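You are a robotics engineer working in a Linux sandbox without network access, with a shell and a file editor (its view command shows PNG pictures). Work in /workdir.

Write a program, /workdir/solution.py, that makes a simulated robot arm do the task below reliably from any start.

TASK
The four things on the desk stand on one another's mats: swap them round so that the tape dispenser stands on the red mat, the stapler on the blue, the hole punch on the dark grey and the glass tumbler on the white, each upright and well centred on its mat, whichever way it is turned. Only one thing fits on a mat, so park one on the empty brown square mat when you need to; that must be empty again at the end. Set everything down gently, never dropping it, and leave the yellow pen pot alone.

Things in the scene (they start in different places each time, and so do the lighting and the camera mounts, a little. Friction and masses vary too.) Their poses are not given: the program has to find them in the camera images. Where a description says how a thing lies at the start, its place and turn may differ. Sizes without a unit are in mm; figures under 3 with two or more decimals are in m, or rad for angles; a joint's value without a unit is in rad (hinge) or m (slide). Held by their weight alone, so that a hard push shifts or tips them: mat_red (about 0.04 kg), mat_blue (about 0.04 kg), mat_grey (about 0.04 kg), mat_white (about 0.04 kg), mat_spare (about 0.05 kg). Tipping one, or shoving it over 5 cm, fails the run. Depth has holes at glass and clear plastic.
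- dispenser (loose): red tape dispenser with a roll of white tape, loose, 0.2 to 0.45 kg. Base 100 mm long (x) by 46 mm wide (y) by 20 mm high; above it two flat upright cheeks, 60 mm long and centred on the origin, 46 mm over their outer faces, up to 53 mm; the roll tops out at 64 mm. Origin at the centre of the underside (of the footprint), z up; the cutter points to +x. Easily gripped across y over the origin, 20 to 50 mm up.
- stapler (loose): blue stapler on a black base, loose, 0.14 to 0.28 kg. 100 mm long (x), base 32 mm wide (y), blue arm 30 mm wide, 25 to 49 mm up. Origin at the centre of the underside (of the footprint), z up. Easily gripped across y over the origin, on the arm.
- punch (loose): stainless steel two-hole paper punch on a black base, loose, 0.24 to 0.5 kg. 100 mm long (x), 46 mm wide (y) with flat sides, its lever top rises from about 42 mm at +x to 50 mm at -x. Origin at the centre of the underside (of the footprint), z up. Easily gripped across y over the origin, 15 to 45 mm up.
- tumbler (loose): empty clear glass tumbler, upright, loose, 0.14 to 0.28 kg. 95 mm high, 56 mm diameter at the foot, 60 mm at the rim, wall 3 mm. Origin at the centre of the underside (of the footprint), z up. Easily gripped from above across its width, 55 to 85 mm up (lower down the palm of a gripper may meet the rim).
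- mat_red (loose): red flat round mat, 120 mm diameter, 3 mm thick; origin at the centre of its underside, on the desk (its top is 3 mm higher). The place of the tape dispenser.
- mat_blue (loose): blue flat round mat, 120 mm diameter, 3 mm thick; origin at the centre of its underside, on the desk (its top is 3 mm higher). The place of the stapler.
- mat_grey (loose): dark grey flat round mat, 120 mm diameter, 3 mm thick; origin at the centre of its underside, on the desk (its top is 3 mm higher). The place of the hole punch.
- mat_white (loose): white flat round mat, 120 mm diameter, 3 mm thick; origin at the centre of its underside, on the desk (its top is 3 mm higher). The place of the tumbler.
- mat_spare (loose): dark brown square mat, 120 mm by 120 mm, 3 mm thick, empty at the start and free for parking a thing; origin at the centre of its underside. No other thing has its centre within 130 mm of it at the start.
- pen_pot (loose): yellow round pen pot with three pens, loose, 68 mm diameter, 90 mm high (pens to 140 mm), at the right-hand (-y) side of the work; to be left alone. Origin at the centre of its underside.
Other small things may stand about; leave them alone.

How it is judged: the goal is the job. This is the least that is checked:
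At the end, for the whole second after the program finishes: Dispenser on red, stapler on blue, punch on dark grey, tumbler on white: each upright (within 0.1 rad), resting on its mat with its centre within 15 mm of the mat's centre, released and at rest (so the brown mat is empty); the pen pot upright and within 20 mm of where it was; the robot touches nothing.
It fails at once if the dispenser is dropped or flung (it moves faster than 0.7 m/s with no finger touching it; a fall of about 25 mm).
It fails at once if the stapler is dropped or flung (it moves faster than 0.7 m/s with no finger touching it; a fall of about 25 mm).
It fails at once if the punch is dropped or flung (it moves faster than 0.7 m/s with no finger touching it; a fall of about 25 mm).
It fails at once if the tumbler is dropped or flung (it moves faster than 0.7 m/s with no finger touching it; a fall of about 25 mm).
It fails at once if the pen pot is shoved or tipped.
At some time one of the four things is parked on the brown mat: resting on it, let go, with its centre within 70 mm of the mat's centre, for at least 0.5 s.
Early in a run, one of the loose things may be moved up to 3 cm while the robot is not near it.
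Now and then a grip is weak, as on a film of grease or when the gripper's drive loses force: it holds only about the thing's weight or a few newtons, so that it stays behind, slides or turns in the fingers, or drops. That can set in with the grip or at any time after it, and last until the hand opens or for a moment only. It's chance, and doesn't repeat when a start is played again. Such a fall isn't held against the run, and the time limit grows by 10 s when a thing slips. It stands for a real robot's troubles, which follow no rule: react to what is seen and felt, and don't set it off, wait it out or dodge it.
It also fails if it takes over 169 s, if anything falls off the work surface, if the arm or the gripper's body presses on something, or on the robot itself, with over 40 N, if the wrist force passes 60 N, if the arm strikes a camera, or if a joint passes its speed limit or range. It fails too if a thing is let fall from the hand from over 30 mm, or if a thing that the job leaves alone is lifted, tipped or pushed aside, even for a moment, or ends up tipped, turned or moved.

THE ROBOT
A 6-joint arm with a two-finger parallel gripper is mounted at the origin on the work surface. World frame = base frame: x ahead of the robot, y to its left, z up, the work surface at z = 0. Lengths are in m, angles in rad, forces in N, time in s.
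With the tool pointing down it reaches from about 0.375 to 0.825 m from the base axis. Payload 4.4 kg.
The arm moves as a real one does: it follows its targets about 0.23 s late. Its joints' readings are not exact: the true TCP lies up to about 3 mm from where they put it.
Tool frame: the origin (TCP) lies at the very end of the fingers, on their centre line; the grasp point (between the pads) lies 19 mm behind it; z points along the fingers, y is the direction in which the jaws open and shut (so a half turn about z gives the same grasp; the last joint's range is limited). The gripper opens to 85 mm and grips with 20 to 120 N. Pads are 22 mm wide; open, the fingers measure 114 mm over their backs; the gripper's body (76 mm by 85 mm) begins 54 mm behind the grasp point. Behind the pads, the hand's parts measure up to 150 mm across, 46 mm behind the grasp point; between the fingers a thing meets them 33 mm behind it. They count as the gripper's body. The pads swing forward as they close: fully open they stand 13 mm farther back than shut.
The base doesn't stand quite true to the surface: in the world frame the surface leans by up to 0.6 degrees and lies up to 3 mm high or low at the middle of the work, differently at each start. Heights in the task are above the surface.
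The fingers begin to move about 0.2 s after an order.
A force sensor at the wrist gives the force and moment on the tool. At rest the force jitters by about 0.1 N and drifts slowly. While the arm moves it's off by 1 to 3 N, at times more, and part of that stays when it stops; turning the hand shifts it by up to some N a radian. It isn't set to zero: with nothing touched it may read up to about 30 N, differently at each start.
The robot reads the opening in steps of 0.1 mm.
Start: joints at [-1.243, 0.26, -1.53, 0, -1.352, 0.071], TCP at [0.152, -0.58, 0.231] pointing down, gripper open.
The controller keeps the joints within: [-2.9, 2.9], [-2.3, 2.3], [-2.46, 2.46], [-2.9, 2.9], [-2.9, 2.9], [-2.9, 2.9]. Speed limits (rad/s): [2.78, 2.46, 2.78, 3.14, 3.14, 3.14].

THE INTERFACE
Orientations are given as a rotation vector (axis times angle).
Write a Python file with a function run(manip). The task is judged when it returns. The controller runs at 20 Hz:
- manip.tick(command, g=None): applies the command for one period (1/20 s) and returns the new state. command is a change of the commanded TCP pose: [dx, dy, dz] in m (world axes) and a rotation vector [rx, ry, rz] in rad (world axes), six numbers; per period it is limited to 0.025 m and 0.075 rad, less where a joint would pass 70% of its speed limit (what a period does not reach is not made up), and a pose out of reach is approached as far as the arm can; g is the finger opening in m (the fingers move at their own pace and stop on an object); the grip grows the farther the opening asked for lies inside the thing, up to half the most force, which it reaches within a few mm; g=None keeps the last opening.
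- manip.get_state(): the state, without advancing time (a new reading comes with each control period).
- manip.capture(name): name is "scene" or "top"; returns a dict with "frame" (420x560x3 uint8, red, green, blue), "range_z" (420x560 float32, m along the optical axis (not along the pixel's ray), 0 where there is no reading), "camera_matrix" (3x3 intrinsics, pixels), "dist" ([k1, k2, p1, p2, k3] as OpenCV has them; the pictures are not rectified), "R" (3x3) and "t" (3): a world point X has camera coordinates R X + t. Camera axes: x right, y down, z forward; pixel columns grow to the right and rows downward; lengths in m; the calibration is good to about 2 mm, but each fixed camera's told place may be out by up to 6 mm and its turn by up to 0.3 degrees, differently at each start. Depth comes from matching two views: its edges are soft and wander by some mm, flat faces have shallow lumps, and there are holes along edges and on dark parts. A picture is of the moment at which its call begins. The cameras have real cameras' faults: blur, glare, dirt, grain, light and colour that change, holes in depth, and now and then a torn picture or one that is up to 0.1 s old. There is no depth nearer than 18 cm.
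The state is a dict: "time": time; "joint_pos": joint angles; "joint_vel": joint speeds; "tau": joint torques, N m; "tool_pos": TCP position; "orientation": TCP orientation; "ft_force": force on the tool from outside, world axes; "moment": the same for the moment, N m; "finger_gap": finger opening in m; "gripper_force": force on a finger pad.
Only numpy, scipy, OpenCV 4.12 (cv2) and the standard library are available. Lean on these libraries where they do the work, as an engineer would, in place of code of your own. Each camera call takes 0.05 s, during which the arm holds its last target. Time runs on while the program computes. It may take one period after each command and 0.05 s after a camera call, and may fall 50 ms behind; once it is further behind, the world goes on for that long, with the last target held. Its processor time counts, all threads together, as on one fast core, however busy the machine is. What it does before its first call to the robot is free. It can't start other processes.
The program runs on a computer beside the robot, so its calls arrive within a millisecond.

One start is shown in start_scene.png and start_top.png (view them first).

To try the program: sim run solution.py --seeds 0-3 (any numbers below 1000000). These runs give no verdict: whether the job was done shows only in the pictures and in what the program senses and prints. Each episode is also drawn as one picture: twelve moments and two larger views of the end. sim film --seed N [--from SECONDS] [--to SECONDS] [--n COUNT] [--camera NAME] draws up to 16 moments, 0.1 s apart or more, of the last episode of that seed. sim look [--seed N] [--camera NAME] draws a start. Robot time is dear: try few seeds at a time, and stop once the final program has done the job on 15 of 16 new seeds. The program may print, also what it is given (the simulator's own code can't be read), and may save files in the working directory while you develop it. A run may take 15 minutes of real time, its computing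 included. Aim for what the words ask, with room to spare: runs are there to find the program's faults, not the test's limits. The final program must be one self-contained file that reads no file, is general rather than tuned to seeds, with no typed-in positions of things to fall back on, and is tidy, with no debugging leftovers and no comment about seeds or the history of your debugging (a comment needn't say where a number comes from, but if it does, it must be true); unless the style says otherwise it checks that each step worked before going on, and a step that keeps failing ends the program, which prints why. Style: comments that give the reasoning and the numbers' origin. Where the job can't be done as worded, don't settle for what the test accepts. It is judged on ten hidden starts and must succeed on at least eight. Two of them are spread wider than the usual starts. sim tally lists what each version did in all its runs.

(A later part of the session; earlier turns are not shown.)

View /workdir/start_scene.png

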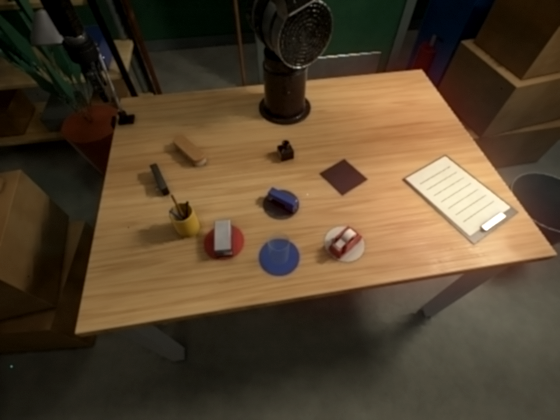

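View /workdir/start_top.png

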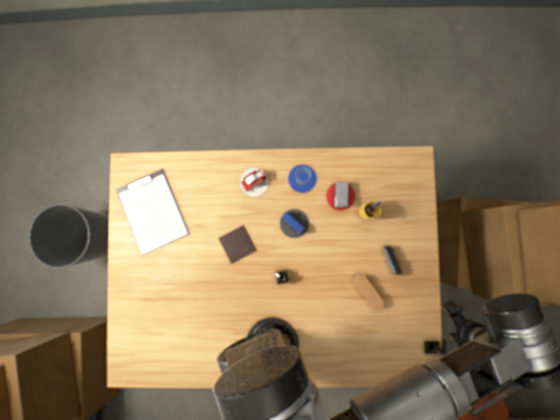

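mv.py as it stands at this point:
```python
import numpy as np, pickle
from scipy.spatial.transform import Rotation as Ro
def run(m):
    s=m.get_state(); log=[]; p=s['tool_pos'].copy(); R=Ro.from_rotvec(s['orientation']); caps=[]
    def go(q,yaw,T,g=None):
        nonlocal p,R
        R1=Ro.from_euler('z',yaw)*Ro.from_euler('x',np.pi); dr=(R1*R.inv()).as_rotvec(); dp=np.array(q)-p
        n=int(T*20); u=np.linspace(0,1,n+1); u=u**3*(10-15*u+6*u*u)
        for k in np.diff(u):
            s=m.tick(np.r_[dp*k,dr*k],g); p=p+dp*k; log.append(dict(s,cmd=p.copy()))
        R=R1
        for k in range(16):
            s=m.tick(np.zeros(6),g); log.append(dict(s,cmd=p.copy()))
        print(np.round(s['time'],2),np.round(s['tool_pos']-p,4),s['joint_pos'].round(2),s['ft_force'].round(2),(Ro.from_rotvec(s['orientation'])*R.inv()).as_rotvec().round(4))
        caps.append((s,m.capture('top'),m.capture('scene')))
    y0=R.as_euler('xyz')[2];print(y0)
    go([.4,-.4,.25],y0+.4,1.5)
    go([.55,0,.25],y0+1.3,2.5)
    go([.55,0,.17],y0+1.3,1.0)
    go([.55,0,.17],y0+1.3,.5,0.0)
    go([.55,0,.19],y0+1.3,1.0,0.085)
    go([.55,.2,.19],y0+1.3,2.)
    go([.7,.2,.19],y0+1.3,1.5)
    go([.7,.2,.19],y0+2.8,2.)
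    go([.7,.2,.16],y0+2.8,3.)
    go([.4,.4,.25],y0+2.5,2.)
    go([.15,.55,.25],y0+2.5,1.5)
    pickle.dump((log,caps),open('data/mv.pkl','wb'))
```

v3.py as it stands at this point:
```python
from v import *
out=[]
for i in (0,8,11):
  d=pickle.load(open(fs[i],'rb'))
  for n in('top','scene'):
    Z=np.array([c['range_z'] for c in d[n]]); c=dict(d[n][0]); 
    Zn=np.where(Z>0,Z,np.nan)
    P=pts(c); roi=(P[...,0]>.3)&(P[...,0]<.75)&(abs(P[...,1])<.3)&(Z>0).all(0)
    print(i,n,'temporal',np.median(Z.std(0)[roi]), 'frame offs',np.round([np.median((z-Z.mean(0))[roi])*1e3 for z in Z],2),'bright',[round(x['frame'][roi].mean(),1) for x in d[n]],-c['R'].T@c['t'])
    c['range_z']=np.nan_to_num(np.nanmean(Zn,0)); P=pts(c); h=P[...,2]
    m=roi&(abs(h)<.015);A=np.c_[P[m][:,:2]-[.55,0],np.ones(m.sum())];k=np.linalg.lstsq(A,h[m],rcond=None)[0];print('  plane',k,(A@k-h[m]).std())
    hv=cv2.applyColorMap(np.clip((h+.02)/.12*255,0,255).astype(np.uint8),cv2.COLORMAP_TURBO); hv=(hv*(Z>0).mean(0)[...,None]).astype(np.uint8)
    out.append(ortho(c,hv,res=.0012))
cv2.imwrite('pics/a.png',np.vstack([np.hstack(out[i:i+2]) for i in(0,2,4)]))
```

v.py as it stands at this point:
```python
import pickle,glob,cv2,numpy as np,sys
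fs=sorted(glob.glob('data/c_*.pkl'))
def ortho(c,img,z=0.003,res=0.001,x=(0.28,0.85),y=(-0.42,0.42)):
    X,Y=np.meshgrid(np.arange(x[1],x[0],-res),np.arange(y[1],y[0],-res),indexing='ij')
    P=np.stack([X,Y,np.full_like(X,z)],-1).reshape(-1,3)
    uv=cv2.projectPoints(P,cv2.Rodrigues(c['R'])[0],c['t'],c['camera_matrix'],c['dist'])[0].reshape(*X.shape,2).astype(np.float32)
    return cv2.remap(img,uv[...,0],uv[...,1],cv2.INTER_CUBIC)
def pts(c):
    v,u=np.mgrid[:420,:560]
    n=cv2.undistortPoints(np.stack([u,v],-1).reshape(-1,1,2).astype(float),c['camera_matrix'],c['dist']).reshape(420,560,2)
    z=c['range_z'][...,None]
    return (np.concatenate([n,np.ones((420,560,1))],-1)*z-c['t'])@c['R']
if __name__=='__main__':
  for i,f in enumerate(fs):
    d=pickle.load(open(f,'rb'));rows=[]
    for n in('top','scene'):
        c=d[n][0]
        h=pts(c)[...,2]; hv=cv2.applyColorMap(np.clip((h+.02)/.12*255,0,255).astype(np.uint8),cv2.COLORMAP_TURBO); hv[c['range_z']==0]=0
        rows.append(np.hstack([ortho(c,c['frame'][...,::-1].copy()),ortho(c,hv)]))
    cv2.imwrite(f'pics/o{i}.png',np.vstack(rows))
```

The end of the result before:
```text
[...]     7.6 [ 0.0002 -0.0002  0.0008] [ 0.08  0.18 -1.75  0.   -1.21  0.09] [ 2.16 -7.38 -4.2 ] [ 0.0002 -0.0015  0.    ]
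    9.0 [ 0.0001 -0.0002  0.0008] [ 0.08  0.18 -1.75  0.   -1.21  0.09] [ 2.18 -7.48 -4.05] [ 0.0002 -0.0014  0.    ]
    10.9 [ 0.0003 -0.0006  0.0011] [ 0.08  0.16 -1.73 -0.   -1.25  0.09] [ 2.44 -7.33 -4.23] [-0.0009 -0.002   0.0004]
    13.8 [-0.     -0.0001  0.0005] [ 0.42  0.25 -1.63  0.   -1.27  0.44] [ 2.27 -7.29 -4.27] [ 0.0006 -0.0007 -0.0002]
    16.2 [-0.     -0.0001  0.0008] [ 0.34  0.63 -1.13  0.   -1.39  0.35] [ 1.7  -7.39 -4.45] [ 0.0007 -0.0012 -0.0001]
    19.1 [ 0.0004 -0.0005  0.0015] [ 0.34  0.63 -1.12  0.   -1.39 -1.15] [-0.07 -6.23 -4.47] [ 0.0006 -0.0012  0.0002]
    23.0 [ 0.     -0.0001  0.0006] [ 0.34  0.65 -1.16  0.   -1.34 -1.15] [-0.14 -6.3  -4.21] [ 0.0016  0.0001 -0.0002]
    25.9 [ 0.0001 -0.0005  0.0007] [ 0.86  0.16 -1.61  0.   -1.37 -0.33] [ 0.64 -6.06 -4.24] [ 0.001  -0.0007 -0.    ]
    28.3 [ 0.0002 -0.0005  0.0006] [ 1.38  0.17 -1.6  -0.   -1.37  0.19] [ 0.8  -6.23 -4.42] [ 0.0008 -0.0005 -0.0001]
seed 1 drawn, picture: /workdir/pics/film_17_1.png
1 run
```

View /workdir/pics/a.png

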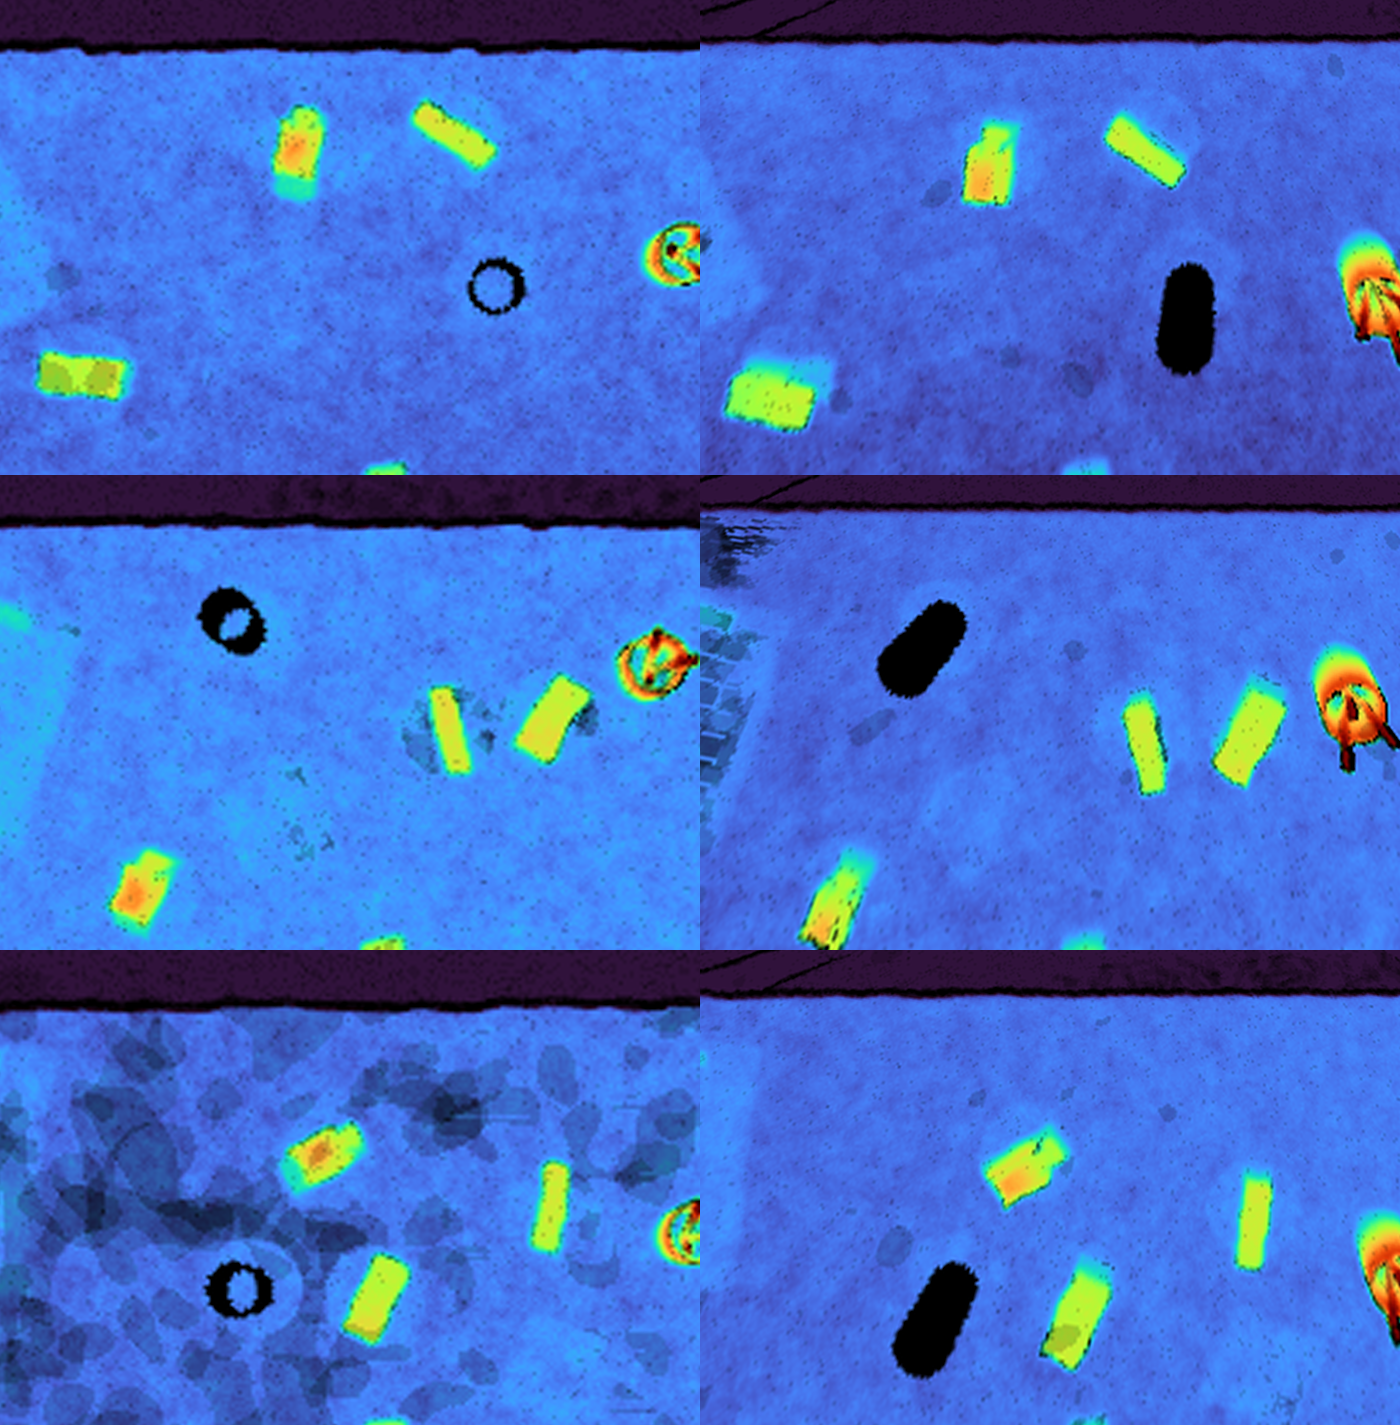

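```bash
cd /workdir; cat > plot.py <<'E'
import numpy as np,cv2
def plot(t,panels,fn,W=1800,H=200,marks=()):
    ims=[];t=np.array(t)
    for name,Y in panels:
        Y=np.array(Y,float).reshape(len(t),-1);im=np.full((H,W,3),255,np.uint8);lo,hi=np.nanmin(Y),np.nanmax(Y)+1e-9
        X=(t-t[0])/(t[-1]-t[0])*(W-70)+60
        st=1 if t[-1]-t[0]<40 else 5
        for s in range(int(t[0])+1,int(t[-1])+1):
            if s%st==0:
                x=int(np.interp(s,t,X));cv2.line(im,(x,0),(x,H),(230,230,230));cv2.putText(im,str(s),(x,H-2),0,.35,(0,0,0))
        for v in np.linspace(lo,hi,5):
            y=int(H-12-(v-lo)/(hi-lo)*(H-24));cv2.line(im,(60,y),(W,y),(230,230,230));cv2.putText(im,'%.3f'%v,(0,y+3),0,.4,(0,0,0))
        for y,c in zip(Y.T,[(0,0,255),(0,160,0),(255,0,0),(0,0,0),(200,0,200),(0,160,200)]):
            cv2.polylines(im,[np.c_[X,H-12-(y-lo)/(hi-lo)*(H-24)].astype(np.int32)],False,c,1,cv2.LINE_AA)
        cv2.putText(im,name,(70,14),0,.5,(0,0,0));ims.append(im)
    cv2.imwrite(fn,np.vstack(ims))
E
cat > v4.py <<'E'
from plot import *;import pickle
log,caps=pickle.load(open('data/mv.pkl','rb'));G=lambda k:np.array([l[k] for l in log])
plot(G('time'),[('pos',G('tool_pos')),('err',G('tool_pos')-G('cmd')),('F',G('ft_force')-G('ft_force')[0]),('Fz',G('ft_force')[:,2]),('M',G('moment')-G('moment')[0]),('gap',G('finger_gap')),('gf',G('gripper_force'))],'pics/a.png')
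cv2.imwrite('pics/b.png',np.vstack([np.hstack([caps[i][j]['frame'][...,::-1] for i in ii]) for ii in((0,2,6),(7,9,10)) for j in (1,2)]))
E
python3 v4.py
```

View /workdir/pics/a.png

View /workdir/pics/b.png

View /workdir/pics/film_17_1.png

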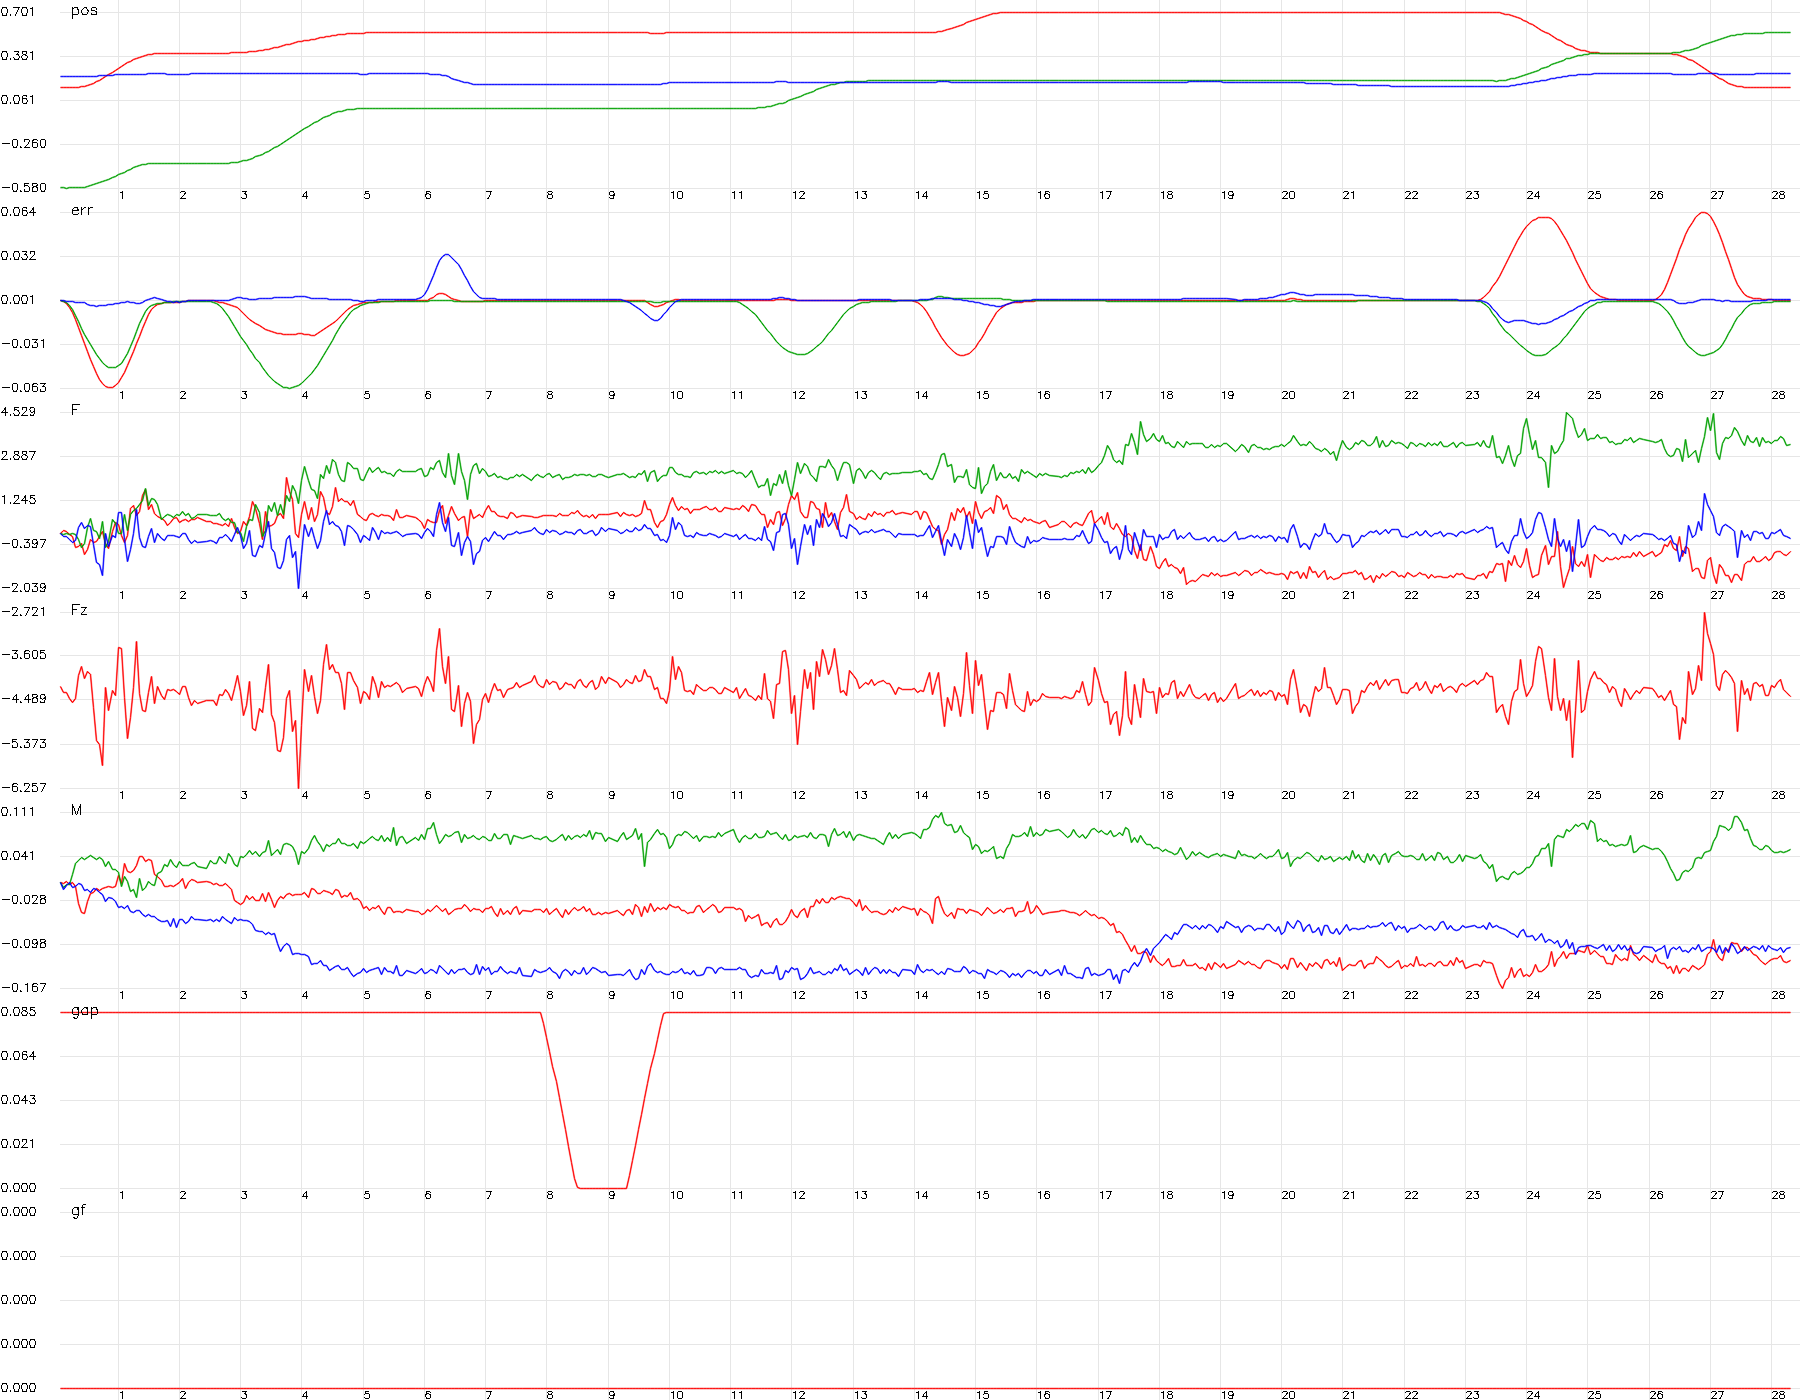

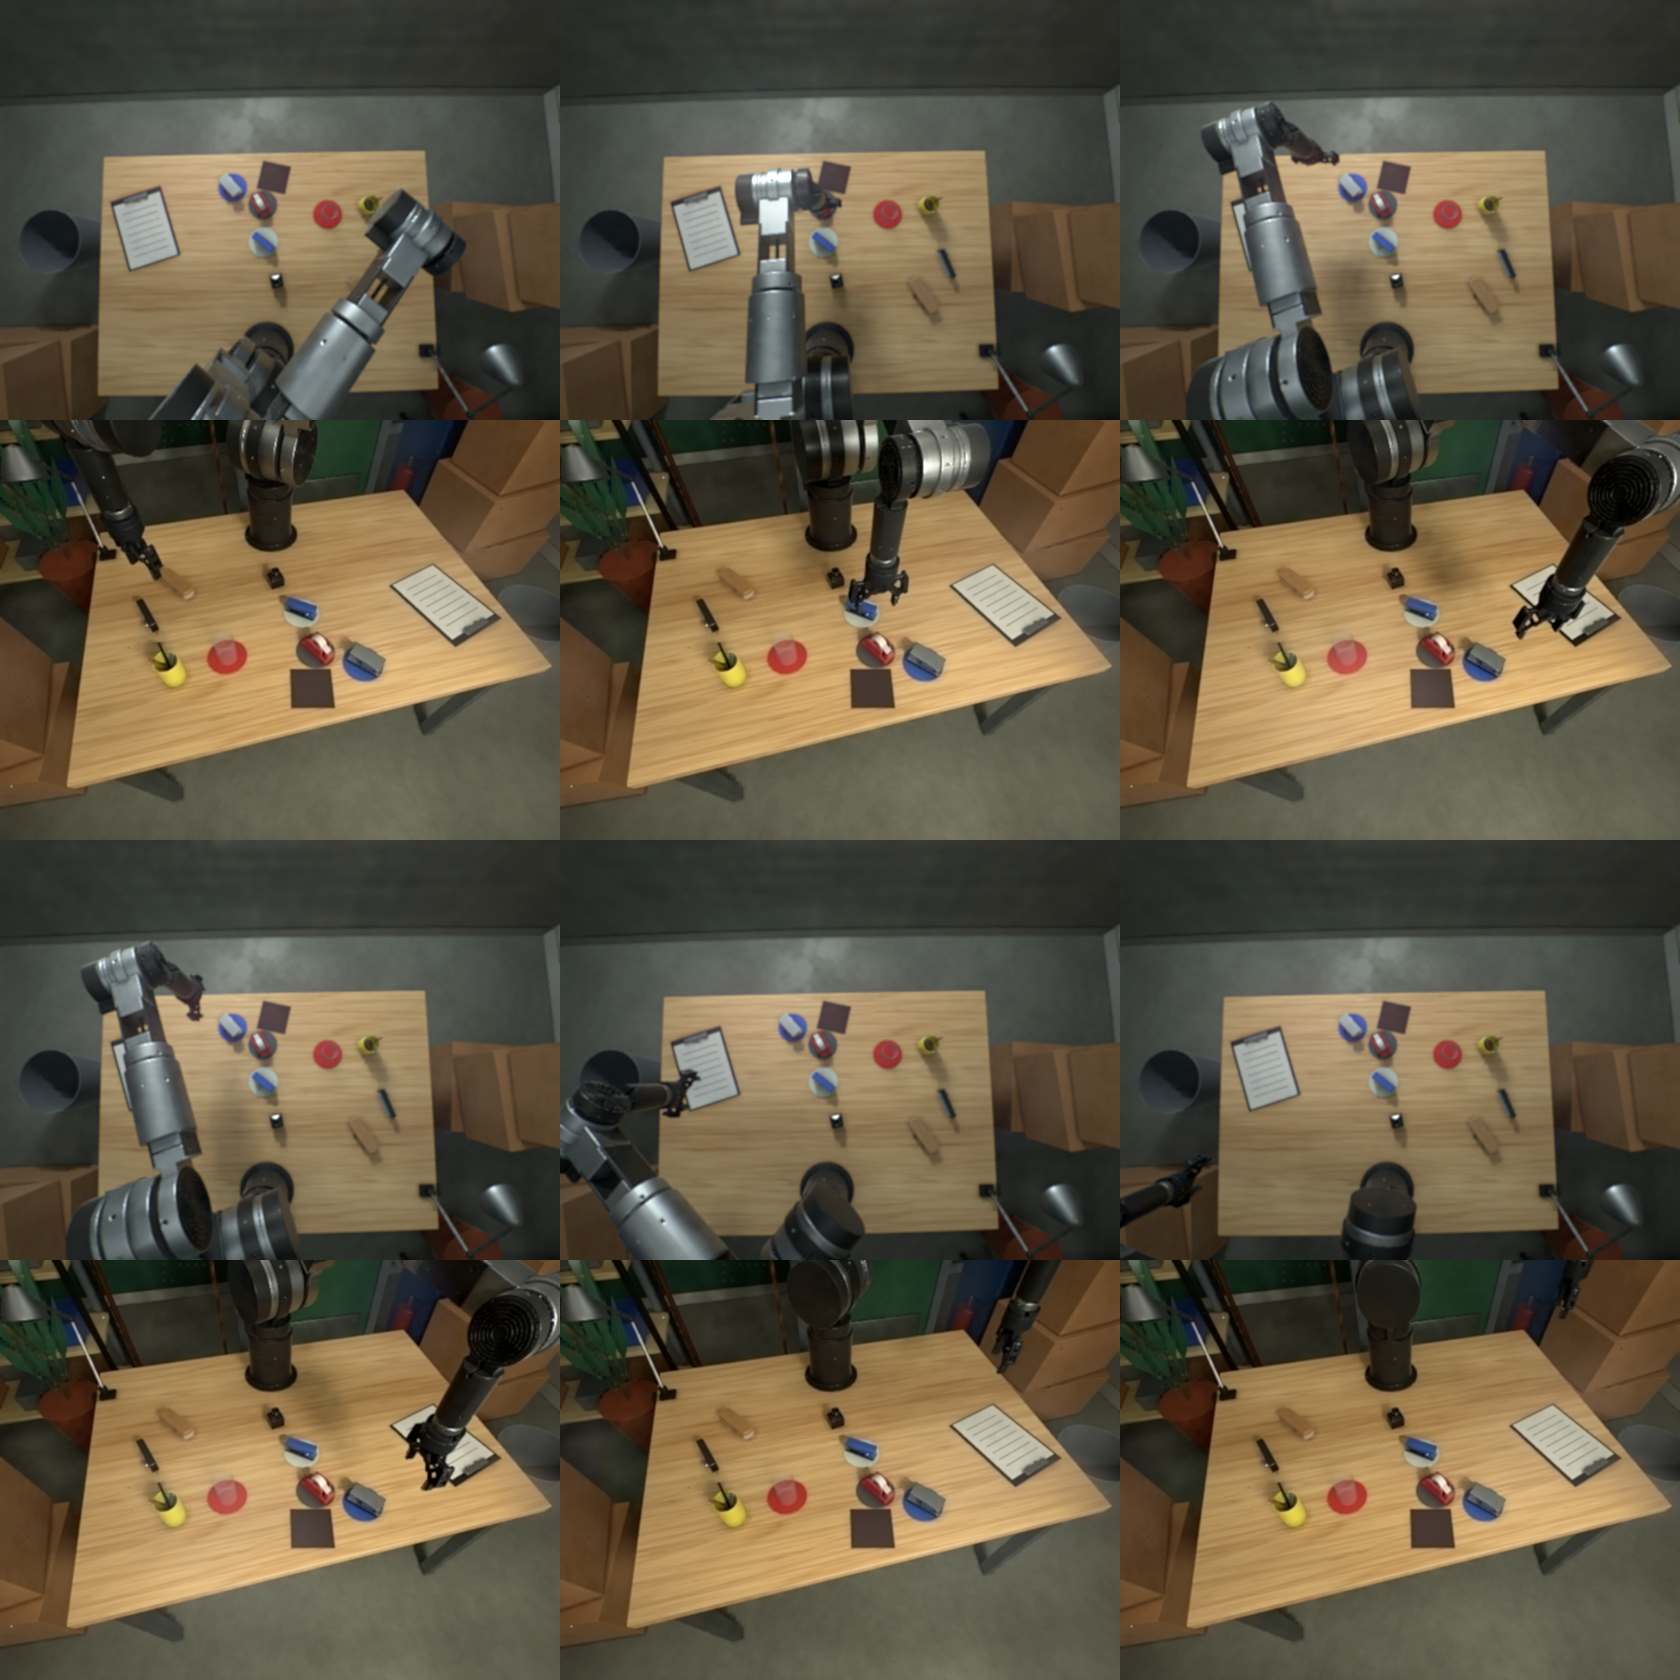

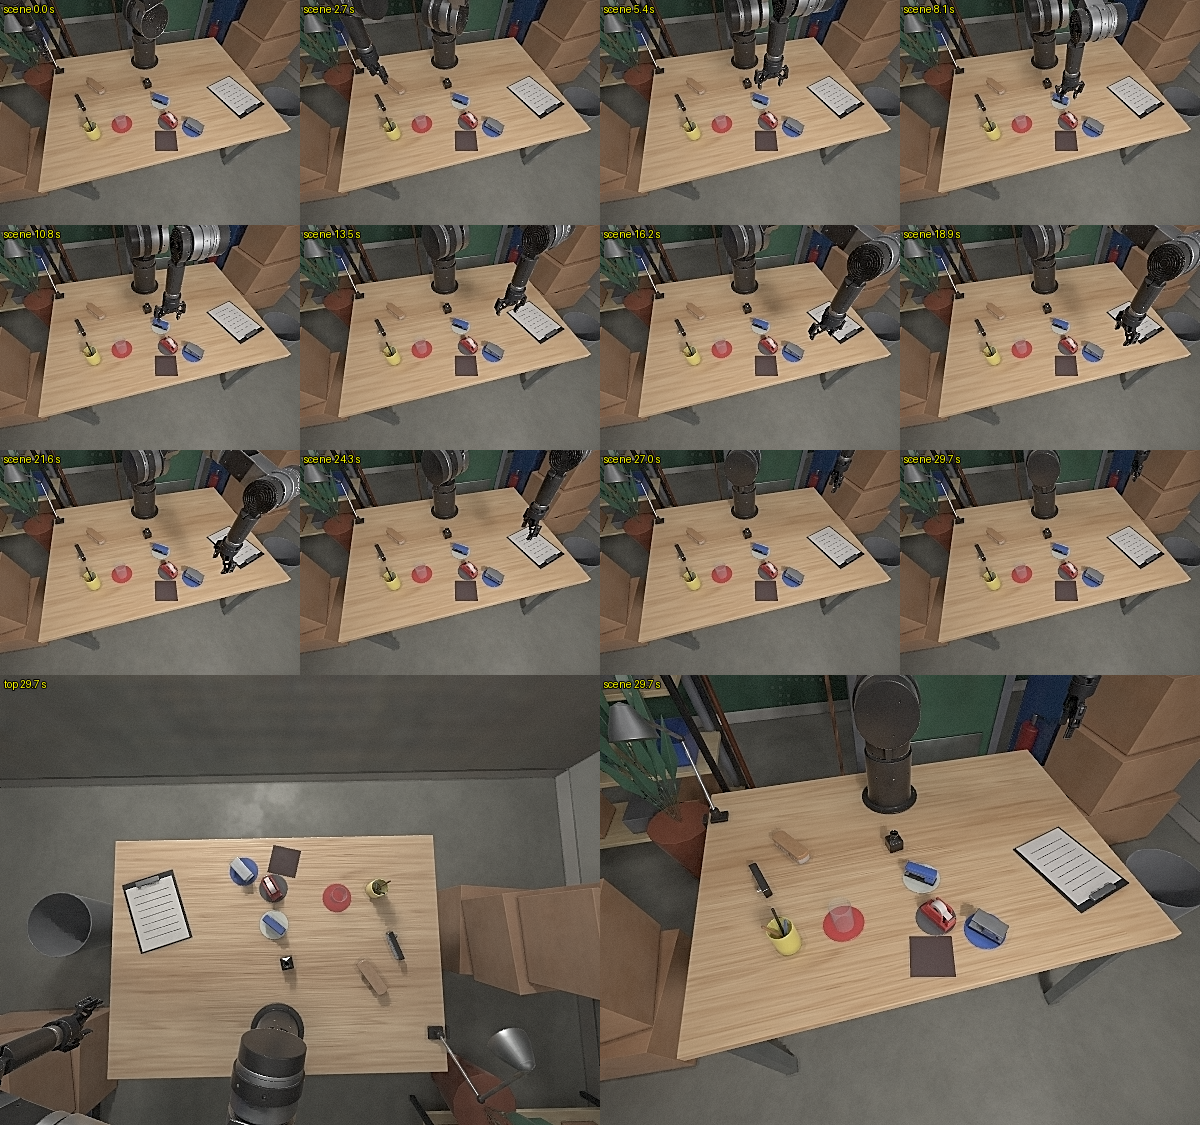

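```bash
cd /workdir; cat > per.py <<'E'
import cv2
import numpy as np
from scipy.optimize import least_squares, linear_sum_assignment
from scipy.spatial.transform import Rotation

cv2.setNumThreads(1)
MAT_RADIUS, MAT_TOP = 0.060, 0.003
MIDDLE = np.array([0.55, 0.0])
CELL = 0.0025
GRID_ORIGIN = np.array([0.20, -0.55])
GRID = GRID_ORIGIN + CELL * np.moveaxis(np.mgrid[:250, :440], 0, -1)

def unit(a):
    return np.stack([np.cos(a), np.sin(a)], -1)

def disc(n):
    return cv2.getStructuringElement(cv2.MORPH_ELLIPSE, (2*n+1, 2*n+1))

class Camera:
    def __init__(self, name, shots):
        self.name = name
        shot = shots[0]
        self.K, self.dist = shot["camera_matrix"], shot["dist"]
        self.R, self.eye = shot["R"], -shot["R"].T @ shot["t"]
        rows, cols = shot["range_z"].shape
        px = np.dstack(np.meshgrid(np.arange(cols), np.arange(rows))).astype(np.float32)
        flat = cv2.undistortPoints(px.reshape(-1, 1, 2), self.K, self.dist).reshape(rows, cols, 2)
        self.local = np.dstack([flat, np.ones((rows, cols), np.float32)])
        depth = merge_depth(shots)
        p = (self.eye + (self.local[::3, ::3] @ self.R) * depth[::3, ::3, None]).reshape(-1, 3)
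        p = p[(abs(p[:, 0] - MIDDLE[0]) < 0.21) & (abs(p[:, 1]) < 0.36) & (abs(p[:, 2]) < 0.025)]
        A = np.c_[p[:, :2] - MIDDLE, np.ones(len(p))]
        keep = np.ones(len(p), bool)
        for band in (0.010, 0.006, 0.005, 0.005):
            self.plane = np.linalg.lstsq(A[keep], p[keep, 2], rcond=None)[0]
            keep = abs(A @ self.plane - p[:, 2]) < band
        self.shift([-self.plane[1], self.plane[0], 0], [0, 0, -self.plane[2]])

    def shift(self, turn, move):
        Q, pivot = Rotation.from_rotvec(turn).as_matrix(), np.r_[MIDDLE, 0]
        self.eye = Q @ (self.eye - pivot) + pivot + move
        self.R = self.R @ Q.T
        self.rays = (self.local @ self.R).astype(np.float32)
        self.grid_px = self.project(GRID, MAT_TOP)

    def project(self, xy, z):
        p = (np.concatenate([xy, np.broadcast_to(z, xy.shape[:-1])[..., None]], -1) - self.eye) @ self.R.T
        n = p[..., :2] / p[..., 2:]
        r2 = (n ** 2).sum(-1, keepdims=True)
        k1, k2, _, _, k3 = self.dist
        n = n * (1 + r2 * (k1 + r2 * (k2 + r2 * k3)))
        return (n * self.K.diagonal()[:2] + self.K[:2, 2]).astype(np.float32)

def merge_depth(shots):
    z = np.sort([s["range_z"] for s in shots], 0)
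    n = (z > 0).sum(0)
    pick = lambda k: np.take_along_axis(z, np.clip(len(z) - 1 - k, 0, len(z) - 1)[None], 0)[0]
    return (pick((n - 1) // 2) + pick(n // 2)) / 2

def sample(im, px, interp=cv2.INTER_LINEAR):
    return cv2.remap(im, px, None, interp, borderMode=cv2.BORDER_REPLICATE)

class View:
    def __init__(self, cam, shots):
        self.cam = cam
        self.colour = np.log(np.sort([s["frame"] for s in shots], 0)[len(shots) // 2].astype(np.float32) + 12)
        depth = merge_depth(shots)
        self.hole = depth == 0
        self.height = np.where(self.hole, 0, cam.eye[2] + depth * cam.rays[..., 2]).astype(np.float32)
        self.xy = cam.eye[:2] + depth[..., None] * cam.rays[..., :2]
        self.raised = cv2.dilate((cv2.medianBlur(self.height, 3) > 0.018).astype(np.uint8), disc(1))
        self.hidden = cv2.dilate((self.height > 0.115).astype(np.uint8), disc(3)) > 0

    def edge_field(self):
        im = sample(self.colour, self.cam.grid_px)
        gx = cv2.Sobel(im, cv2.CV_32F, 0, 1, scale=1/8); gy = cv2.Sobel(im, cv2.CV_32F, 1, 0, scale=1/8)
        xx, yy, xy = (gx*gx).sum(-1), (gy*gy).sum(-1), (gx*gy).sum(-1)
        w = (1 - sample(self.raised, self.cam.grid_px, cv2.INTER_NEAREST)) / (xx + yy + 0.04**2)
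        return np.dstack([(xx-yy)*w, 2*xy*w]).astype(np.float32)

def outline_score(field, pts, normals):
    n = 36
    kernel = np.zeros((2*n+1, 2*n+1, 2), np.float32)
    i, j = (np.round(pts / CELL).astype(int) + n).T
    np.add.at(kernel, (i, j), unit(2*normals) / len(pts))
    return cv2.matchTemplate(cv2.copyMakeBorder(field, n, n, n, n, cv2.BORDER_CONSTANT), kernel, cv2.TM_CCORR)

ANG = np.linspace(0, 2*np.pi, 120, endpoint=False)
def round_score(field):
    return outline_score(field, MAT_RADIUS*unit(ANG), ANG)

def square_score(field):
    best = []
    along = np.tile(np.linspace(-0.055, 0.055, 30), 4)
    for a in np.arange(0, np.pi/2, np.pi/24):
        nrm = a + np.repeat(np.arange(4)*np.pi/2, 30)
        best.append(outline_score(field, MAT_RADIUS*unit(nrm) + along[:, None]*unit(nrm+np.pi/2), nrm))
    return np.max(best, 0)

def peak(score, near=None, radius=None):
    if near is not None:
        score = np.where(((GRID - near)**2).sum(-1) < radius**2, score, -np.inf)
    ij = np.unravel_index(score.argmax(), score.shape)
    return GRID[ij], score[ij]

def refine_round(view, centre):
    radii = np.arange(0.050, 0.0701, 0.001)
    for _ in range(2):
        px = view.cam.project(centre + radii[None, :, None]*unit(ANG)[:, None], MAT_TOP)
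        prof = cv2.GaussianBlur(sample(np.exp(view.colour/2), px, cv2.INTER_CUBIC), (0, 0), 1.2)
        g = np.linalg.norm(np.gradient(prof, axis=1), axis=-1)
        k = g.argmax(1)
        ok = (k > 1) & (k < len(radii)-2) & ~sample(view.raised, px, cv2.INTER_NEAREST)[:, 6:15].any(1) & (g.max(1) > 0.06)
        if ok.sum() < 30: return centre, 0
        pts = (centre + radii[k, None]*unit(ANG))[ok]
        res = lambda p: np.r_[np.linalg.norm(pts - p[:2], axis=1) - p[2], 2*(p[2]-MAT_RADIUS)]
        fit = least_squares(res, np.r_[centre, MAT_RADIUS], loss="cauchy", f_scale=0.001, max_nfev=15)
        centre = fit.x[:2]
    return centre, (abs(fit.fun[:-1]) < 0.002).sum() / len(ANG)

def mat_colour(view, centre):
    def ring(radii):
        px = view.cam.project(centre + np.array(radii)[None, :, None]*unit(ANG)[:, None], MAT_TOP)
        free = sample(view.raised, px, cv2.INTER_NEAREST) == 0
        return np.median(sample(view.colour, px)[free], 0) if free.any() else np.zeros(3)
    return ring([.042, .047, .052]) - ring([.070, .08, .09])
E
cat > t1.py <<'E'
from per import *; import pickle,glob,time
np.set_printoptions(precision=2,suppress=True,linewidth=200)
for f in sorted(glob.glob('data/c_*.pkl')):
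    d=pickle.load(open(f,'rb')); t=time.process_time()
    V=[View(Camera(n,d[n][:5]),d[n][:5]) for n in('top','scene')];t1=time.process_time()
    F=[v.edge_field() for v in V]; S=[round_score(f) for f in F]
    tot=S[0]+cv2.dilate(S[1],disc(6))
    print(f[-8:],[v.cam.plane*1e3 for v in V])
    for k in range(5):
        c,s=peak(tot); tot[np.linalg.norm(GRID-c,axis=-1)<.1]=-9
        r=[refine_round(v,peak(sc,c,.02)[0]) for v,sc in zip(V,S)]
        print('  ',c,'%.2f'%s,(r[0][0]-r[1][0])*1e3,np.array([r[0][1],r[1][1]]),*[mat_colour(v,x[0]) for v,x in zip(V,r)])
    t2=time.process_time()
    Q=[square_score(f) for f in F]; tot=Q[0]+cv2.dilate(Q[1],disc(6))
    for k in range(2):
        c,s=peak(tot); tot[np.linalg.norm(GRID-c,axis=-1)<.1]=-9; print('   sq',c,s)
    print('  t',np.diff([t,t1,t2,time.process_time()]))
E
OMP_NUM_THREADS=1 python3 t1.py
```

```text
3708.pkl [array([ 9.28,  0.37, -2.12]), array([11.2 ,  2.3 , -5.79])]
   [ 0.52 -0.17] 1.92 [ 0.91 -3.9 ] [1. 1.] [-0.89 -0.63  0.2 ] [-0.85 -0.74 -0.02]
   [0.67 0.06] 1.69 [ 0.24 -4.03] [0.81 0.79] [-0.87 -1.2  -0.96] [-0.82 -1.34 -1.25]
   [ 0.69 -0.12] 1.42 [ 1.7  -4.16] [0.69 0.61] [-0.04  0.15  0.38] [-0.21 -0.07  0.13]
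   [0.4  0.31] 1.25 [ 0.92 -3.48] [0.78 0.62] [-0.05 -0.5  -0.3 ] [-0.27 -1.02 -1.08]
   [0.48 0.11] 1.24 [ 2.36 -2.64] [0.37 0.33] [-0.66 -0.95 -0.7 ] [-0.72 -1.19 -1.06]
   sq [0.48 0.11] 1.9012554
   sq [ 0.52 -0.18] 0.9254912
  t [0.24 0.14 0.29]
3858.pkl [array([ 4.53,  7.2 , -1.84]), array([ 1.85, 11.78,  0.77])]
   [ 0.49 -0.04] 1.93 [ 5.77 -2.64] [1.   0.99] [-0.23 -1.02 -0.74] [-0.28 -1.   -0.93]
   [ 0.6  -0.23] 1.70 [ 5.02 -4.67] [0.79 0.82] [-1.33 -0.73  0.25] [-1.07 -0.97 -0.34]
   [0.58 0.25] 1.44 [5.37 0.5 ] [0.81 0.64] [-0.94 -0.82 -0.51] [-0.78 -1.43 -1.55]
   [0.68 0.03] 1.40 [ 7.79 -2.69] [0.75 0.74] [0.01 0.21 0.52] [0.03 0.2  0.47]
   [ 0.39 -0.2 ] 1.35 [ 4.84 -3.29] [0.39 0.38] [-1.06 -1.09 -0.8 ] [-1.06 -1.3  -1.21]
   sq [ 0.39 -0.2 ] 1.8155872
   sq [ 0.49 -0.04] 0.9395267
  t [0.2  0.12 0.28]
4018.pkl [array([0.42, 7.16, 2.08]), array([-4.01,  9.21,  6.67])]
   [ 0.7  -0.12] 1.85 [9.69 1.57] [0.93 0.96] [-0.04 -0.74 -0.52] [-0.09 -0.69 -0.55]
   [ 0.51 -0.33] 1.68 [9.38 1.72] [0.89 0.75] [-0.82 -0.57 -0.27] [-1.02 -0.84 -0.6 ]
   [0.43 0.21] 1.44 [9.12 2.29] [0.76 0.64] [-1.   -0.81 -0.25] [-1.34 -1.24 -0.63]
   [ 0.57 -0.09] 1.34 [10.98  0.58] [0.76 0.61] [0.07 0.23 0.4 ] [0.06 0.23 0.47]
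   [0.56 0.15] 1.10 [8.76 1.32] [0.43 0.36] [-0.5  -0.48 -0.34] [-0.77 -0.77 -0.59]
   sq [0.56 0.15] 1.8438579
   sq [ 0.51 -0.33] 0.964339
  t [0.19 0.14 0.3 ]
4183.pkl [array([-7.96,  3.92, -2.81]), array([-6.6 ,  2.  ,  0.92])]
   [ 0.53 -0.25] 1.90 [-8.98  8.27] [1. 1.] [-0.11 -0.89 -0.61] [-0.16 -0.89 -0.72]
   [0.65 0.14] 1.46 [-8.51 11.39] [0.83 0.56] [-0.9  -0.63  0.18] [-1.03 -0.64  0.03]
   [0.57 0.02] 1.41 [-9.72 10.66] [0.73 0.42] [-0.69 -0.59 -0.28] [-0.71 -0.62 -0.45]
   [0.42 0.02] 1.40 [-10.05   9.65] [0.8  0.53] [-0.06  0.16  0.4 ] [-0.03  0.14  0.38]
   [ 0.69 -0.03] 1.18 [-7.9  10.58] [0.33 0.27] [-0.81 -0.93 -0.66] [-0.9  -0.9  -0.67]
   sq [ 0.69 -0.03] 1.8761916
   sq [0.58 0.02] 0.949535
  t [0.21 0.14 0.3 ]
7816.pkl [array([7.98, 7.54, 1.9 ]), array([0.07, 9.63, 5.62])]
   [0.59 0.24] 1.86 [-2.89 -1.37] [1. 1.] [-0.86 -0.49  0.3 ] [-0.72 -0.44  0.18]
   [ 0.55 -0.06] 1.64 [-1.29 -3.37] [0.82 0.82] [-0.83 -0.65 -0.32] [-0.99 -1.45 -1.29]
   [0.65 0.08] 1.41 [-0.8  -2.94] [0.7  0.67] [-0.3  -0.13  0.16] [-0.38 -0.21  0.05]
   [ 0.44 -0.32] 1.38 [-1.14 -4.02] [0.77 0.61] [-0.1  -0.87 -0.58] [-0.25 -0.92 -0.8 ]
   [0.42 0.07] 1.30 [-4.22 -2.75] [0.34 0.33] [-0.86 -0.87 -0.59] [-1.04 -1.09 -0.91]
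   sq [0.42 0.07] 1.9090675
   sq [ 0.55 -0.06] 0.9425527
  t [0.2  0.13 0.31]
7851.pkl [array([-6.88, -3.94,  4.68]), array([-5.63,  1.81,  2.89])]
   [0.47 0.12] 1.76 [-5.89 -3.32] [1. 1.] [-1.04 -0.6   0.21] [-0.53 -0.34  0.09]
   [ 0.57 -0.03] 1.69 [-5.98 -2.73] [0.82 0.77] [-1.09 -0.94 -0.66] [-1.14 -1.16 -1.03]
   [0.71 0.01] 1.55 [-5.91 -2.54] [0.72 0.6 ] [-0.11 -0.91 -0.66] [-0.61 -1.23 -1.15]
   [ 0.46 -0.22] 1.21 [-4.65 -3.94] [0.33 0.33] [-0.92 -0.9  -0.64] [-0.95 -0.99 -0.86]
   [0.54 0.28] 0.99 [-7.94 -5.25] [0.58 0.35] [-0.49 -0.32 -0.07] [-0.39 -0.33 -0.2 ]
   sq [ 0.47 -0.22] 1.8006128
   sq [ 0.57 -0.04] 0.91852975
  t [0.2  0.13 0.29]
7931.pkl [array([-6.39, -2.94, -2.1 ]), array([-7.88, -0.84,  6.14])]
   [ 0.67 -0.24] 1.82 [-2.09 -1.09] [1.   0.97] [-0.96 -0.47  0.35] [-0.76 -0.39  0.25]
   [0.59 0.2 ] 1.63 [ 0.91 -0.76] [0.9  0.77] [-0.97 -1.23 -0.99] [-1.14 -1.28 -1.16]
   [ 0.44 -0.  ] 1.56 [-1.19  0.34] [0.68 0.79] [-0.12 -0.93 -0.69] [-0.46 -1.06 -0.94]
   [ 0.59 -0.12] 1.55 [-0.41 -0.86] [0.86 0.72] [0.05 0.25 0.52] [-0.26 -0.11  0.18]
   [0.59 0.04] 1.28 [-1.03 -2.06] [0.38 0.28] [-0.74 -0.82 -0.56] [-0.83 -0.9  -0.68]
   sq [0.59 0.04] 1.86098
   sq [ 0.67 -0.24] 0.9192275
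  t [0.17 0.13 0.3 ]
7986.pkl [array([ 0.28,  8.78, -0.58]), array([-3.14,  7.15, -3.04])]
   [0.62 0.11] 1.77 [1.16 1.11] [0.88 0.87] [-0.08 -0.62 -0.37] [-0.15 -0.94 -0.83]
   [ 0.44 -0.04] 1.68 [0.51 2.61] [0.82 0.82] [-0.99 -0.57  0.16] [-1.18 -0.98 -0.37]
   [ 0.49 -0.29] 1.67 [-0.73  3.31] [0.87 0.81] [-0.83 -0.66 -0.37] [-0.76 -0.64 -0.45]
   [ 0.63 -0.15] 1.37 [0.36 2.23] [0.68 0.54] [0.06 0.22 0.45] [0.11 0.25 0.51]
   [0.52 0.2 ] 1.16 [1.18 1.59] [0.38 0.47] [-0.67 -0.65 -0.41] [-1.05 -1.2  -1.08]
   sq [0.52 0.2 ] 1.8798494
   sq [ 0.49 -0.28] 0.9723475
  t [0.2  0.12 0.27]
7775.pkl [array([-4.27,  0.19,  1.38]), array([-2.23, -4.32, -3.4 ])]
   [0.66 0.12] 1.91 [-6.21 -0.03] [0.98 1.  ] [-0.14 -1.   -0.73] [-0.06 -0.66 -0.53]
   [ 0.54 -0.11] 1.76 [-6.87 -0.36] [0.76 0.88] [-0.91 -0.77 -0.45] [-1.11 -1.1  -0.91]
   [ 0.56 -0.24] 1.59 [-7.43 -0.71] [0.74 0.74] [-1.42 -0.87  0.14] [-1.16 -0.91 -0.27]
   [0.43 0.08] 1.26 [-6.43 -1.05] [0.34 0.29] [-0.85 -0.98 -0.71] [-0.82 -0.94 -0.83]
   [0.35 0.24] 1.04 [-4.24 -1.1 ] [0.56 0.62] [-0.5  -0.37 -0.17] [-0.21 -0.23 -0.07]
   sq [0.43 0.09] 1.9294114
   sq [0.67 0.12] 0.8983519
  t [0.17 0.11 0.28]
7925.pkl [array([-7.25, -3.27,  1.32]), array([-7.11,  1.56,  0.7 ])]
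   [0.48 0.07] 1.85 [ 7.42 -0.35] [1.   0.97] [-0.64 -0.38  0.21] [-1.   -0.65  0.09]
   [0.43 0.28] 1.56 [ 7.59 -1.09] [0.83 0.81] [-0.61 -0.54 -0.35] [-0.98 -0.91 -0.71]
   [ 0.37 -0.3 ] 1.45 [3.99 2.  ] [0.71 0.57] [-0.1  -0.72 -0.46] [-0.32 -0.75 -0.66]
   [ 0.53 -0.08] 1.20 [10.05  0.56] [0.67 0.45] [-0.01  0.06  0.28] [-0.41 -0.31 -0.12]
   [0.66 0.17] 1.13 [ 8.37 -1.17] [0.46 0.38] [-0.45 -0.53 -0.38] [-0.86 -0.95 -0.81]
   sq [0.66 0.16] 1.8058269
   sq [0.45 0.47] 0.87978727
  t [0.22 0.14 0.31]
7946.pkl [array([-9.97,  7.52,  3.46]), array([-6.24,  6.24,  3.86])]
   [ 0.54 -0.05] 1.90 [-4.45 -3.89] [1. 1.] [-0.99 -0.48  0.36] [-0.95 -0.56  0.16]
   [ 0.48 -0.17] 1.71 [-5.16 -3.75] [0.99 0.78] [-0.92 -0.9  -0.59] [-0.99 -1.19 -1.02]
   [0.47 0.25] 1.49 [-5.52 -3.75] [0.72 0.78] [-0.71 -1.32 -1.1 ] [-0.84 -1.39 -1.36]
   [0.62 0.08] 1.36 [-3.75 -4.91] [0.79 0.6 ] [0.01 0.18 0.46] [-0.18 -0.02  0.22]
   [0.45 0.06] 1.28 [-4.83 -3.8 ] [0.28 0.3 ] [-0.85 -0.82 -0.54] [-0.95 -1.01 -0.85]
   sq [0.45 0.06] 1.8984134
   sq [ 0.54 -0.04] 0.99568236
  t [0.22 0.14 0.3 ]
8032.pkl [array([-2.18, -4.76, -2.53]), array([-0.74, -4.97, -3.17])]
   [0.45 0.12] 1.68 [-3.96  3.09] [1. 1.] [-0.37 -0.2   0.1 ] [-1.05 -0.61  0.14]
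   [0.6  0.03] 1.60 [-4.98  1.67] [0.7 0.8] [-0.45 -0.44 -0.28] [-0.94 -1.01 -0.86]
   [ 0.44 -0.03] 1.57 [-4.13  2.62] [0.79 0.82] [-0.12 -0.58 -0.4 ] [-0.58 -1.22 -1.25]
   [ 0.34 -0.26] 1.30 [-5.57  2.87] [0.35 0.38] [-0.59 -0.55 -0.3 ] [-1.14 -1.29 -1.18]
   [ 0.54 -0.24] 1.24 [-3.37  4.31] [0.8  0.64] [-0.11 -0.02  0.14] [-0.36 -0.18  0.03]
   sq [ 0.34 -0.26] 1.9010639
   sq [ 0.42 -0.06] 0.834731
  t [0.19 0.12 0.29]
7544.pkl [array([ 9.74, -1.94, -1.7 ]), array([10.89, -7.55, -3.52])]
   [ 0.68 -0.04] 1.85 [-2.    4.02] [1. 1.] [-0.88 -0.4   0.4 ] [-0.78 -0.41  0.27]
   [ 0.47 -0.1 ] 1.64 [-1.87  3.6 ] [0.85 0.88] [0.1  0.3  0.56] [0.11 0.28 0.52]
   [ 0.53 -0.25] 1.54 [-3.68  3.17] [0.63 0.71] [-0.08 -0.86 -0.61] [-0.27 -0.65 -0.49]
   [0.58 0.23] 1.37 [-1.99  4.73] [0.83 0.61] [-0.66 -0.53 -0.27] [-0.66 -0.57 -0.42]
   [0.57 0.07] 1.15 [-4.97  3.42] [0.37 0.3 ] [-0.77 -0.77 -0.53] [-0.55 -0.53 -0.39]
   sq [0.57 0.07] 1.8402494
   sq [ 0.68 -0.04] 0.90832126
  t [0.22 0.13 0.29]
8161.pkl [array([-3.84,  9.82,  0.91]), array([ 0.68, 11.52, -1.44])]
   [ 0.37 -0.21] 1.83 [-2.69  1.88] [1. 1.] [ 0.01 -0.72 -0.47] [-0.12 -0.87 -0.79]
   [0.61 0.07] 1.63 [-2.11  2.57] [0.78 0.73] [-1.05 -0.73  0.05] [-0.88 -0.5   0.19]
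   [ 0.54 -0.18] 1.50 [-1.09  2.53] [0.76 0.64] [0.14 0.29 0.55] [0.15 0.28 0.55]
   [0.44 0.2 ] 1.39 [-4.29  3.26] [0.87 0.61] [-0.65 -0.49 -0.23] [-0.71 -0.59 -0.45]
   [0.42 0.  ] 1.24 [-4.27  1.35] [0.38 0.4 ] [-0.71 -0.69 -0.43] [-0.91 -0.94 -0.78]
   sq [0.42 0.  ] 1.9101593
   sq [0.6  0.07] 1.03218
  t [0.21 0.13 0.3 ]
8186.pkl [array([ 5.62, -4.3 ,  3.3 ]), array([6.16, 1.37, 0.13])]
   [0.67 0.2 ] 1.87 [-2.81  1.56] [1. 1.] [-0.62 -0.33  0.28] [-0.84 -0.48  0.27]
   [ 0.47 -0.3 ] 1.54 [-1.86  1.02] [0.88 0.68] [-0.72 -0.53 -0.24] [-0.79 -0.67 -0.52]
   [ 0.66 -0.26] 1.43 [-1.75  1.47] [0.78 0.45] [0.13 0.31 0.57] [0.13 0.28 0.54]
   [0.41 0.28] 1.26 [-3.82  2.36] [0.81 0.58] [-0.02 -0.61 -0.37] [-0.28 -0.96 -0.91]
   [0.55 0.06] 1.18 [-2.41  1.4 ] [0.44 0.33] [-0.7  -0.67 -0.41] [-0.81 -0.9  -0.74]
   sq [0.55 0.06] 1.9215006
   sq [ 0.47 -0.3 ] 0.94063264
  t [0.17 0.13 0.29]
8212.pkl [array([-3.73,  1.78,  8.45]), array([-4.12,  0.33,  1.16])]
   [ 0.45 -0.1 ] 1.90 [3.68 3.16] [1.   0.98] [-0.97 -0.49  0.31] [-0.97 -0.6   0.15]
   [ 0.66 -0.22] 1.74 [3.69 2.13] [0.87 0.89] [-0.84 -0.61 -0.31] [-0.83 -0.67 -0.4 ]
   [0.71 0.11] 1.47 [2.36 2.12] [0.72 0.76] [-0.48 -0.79 -0.54] [-0.52 -1.24 -1.13]
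   [ 0.49 -0.26] 1.21 [1.44 2.86] [0.32 0.35] [-0.81 -0.81 -0.55] [-0.92 -0.96 -0.77]
   [0.55 0.16] 1.04 [3.19 1.48] [0.65 0.43] [0.01 0.17 0.37] [0.08 0.23 0.49]
   sq [ 0.49 -0.26] 1.8626187
   sq [0.7 0.1] 0.9504055
  t [0.23 0.15 0.32]
```

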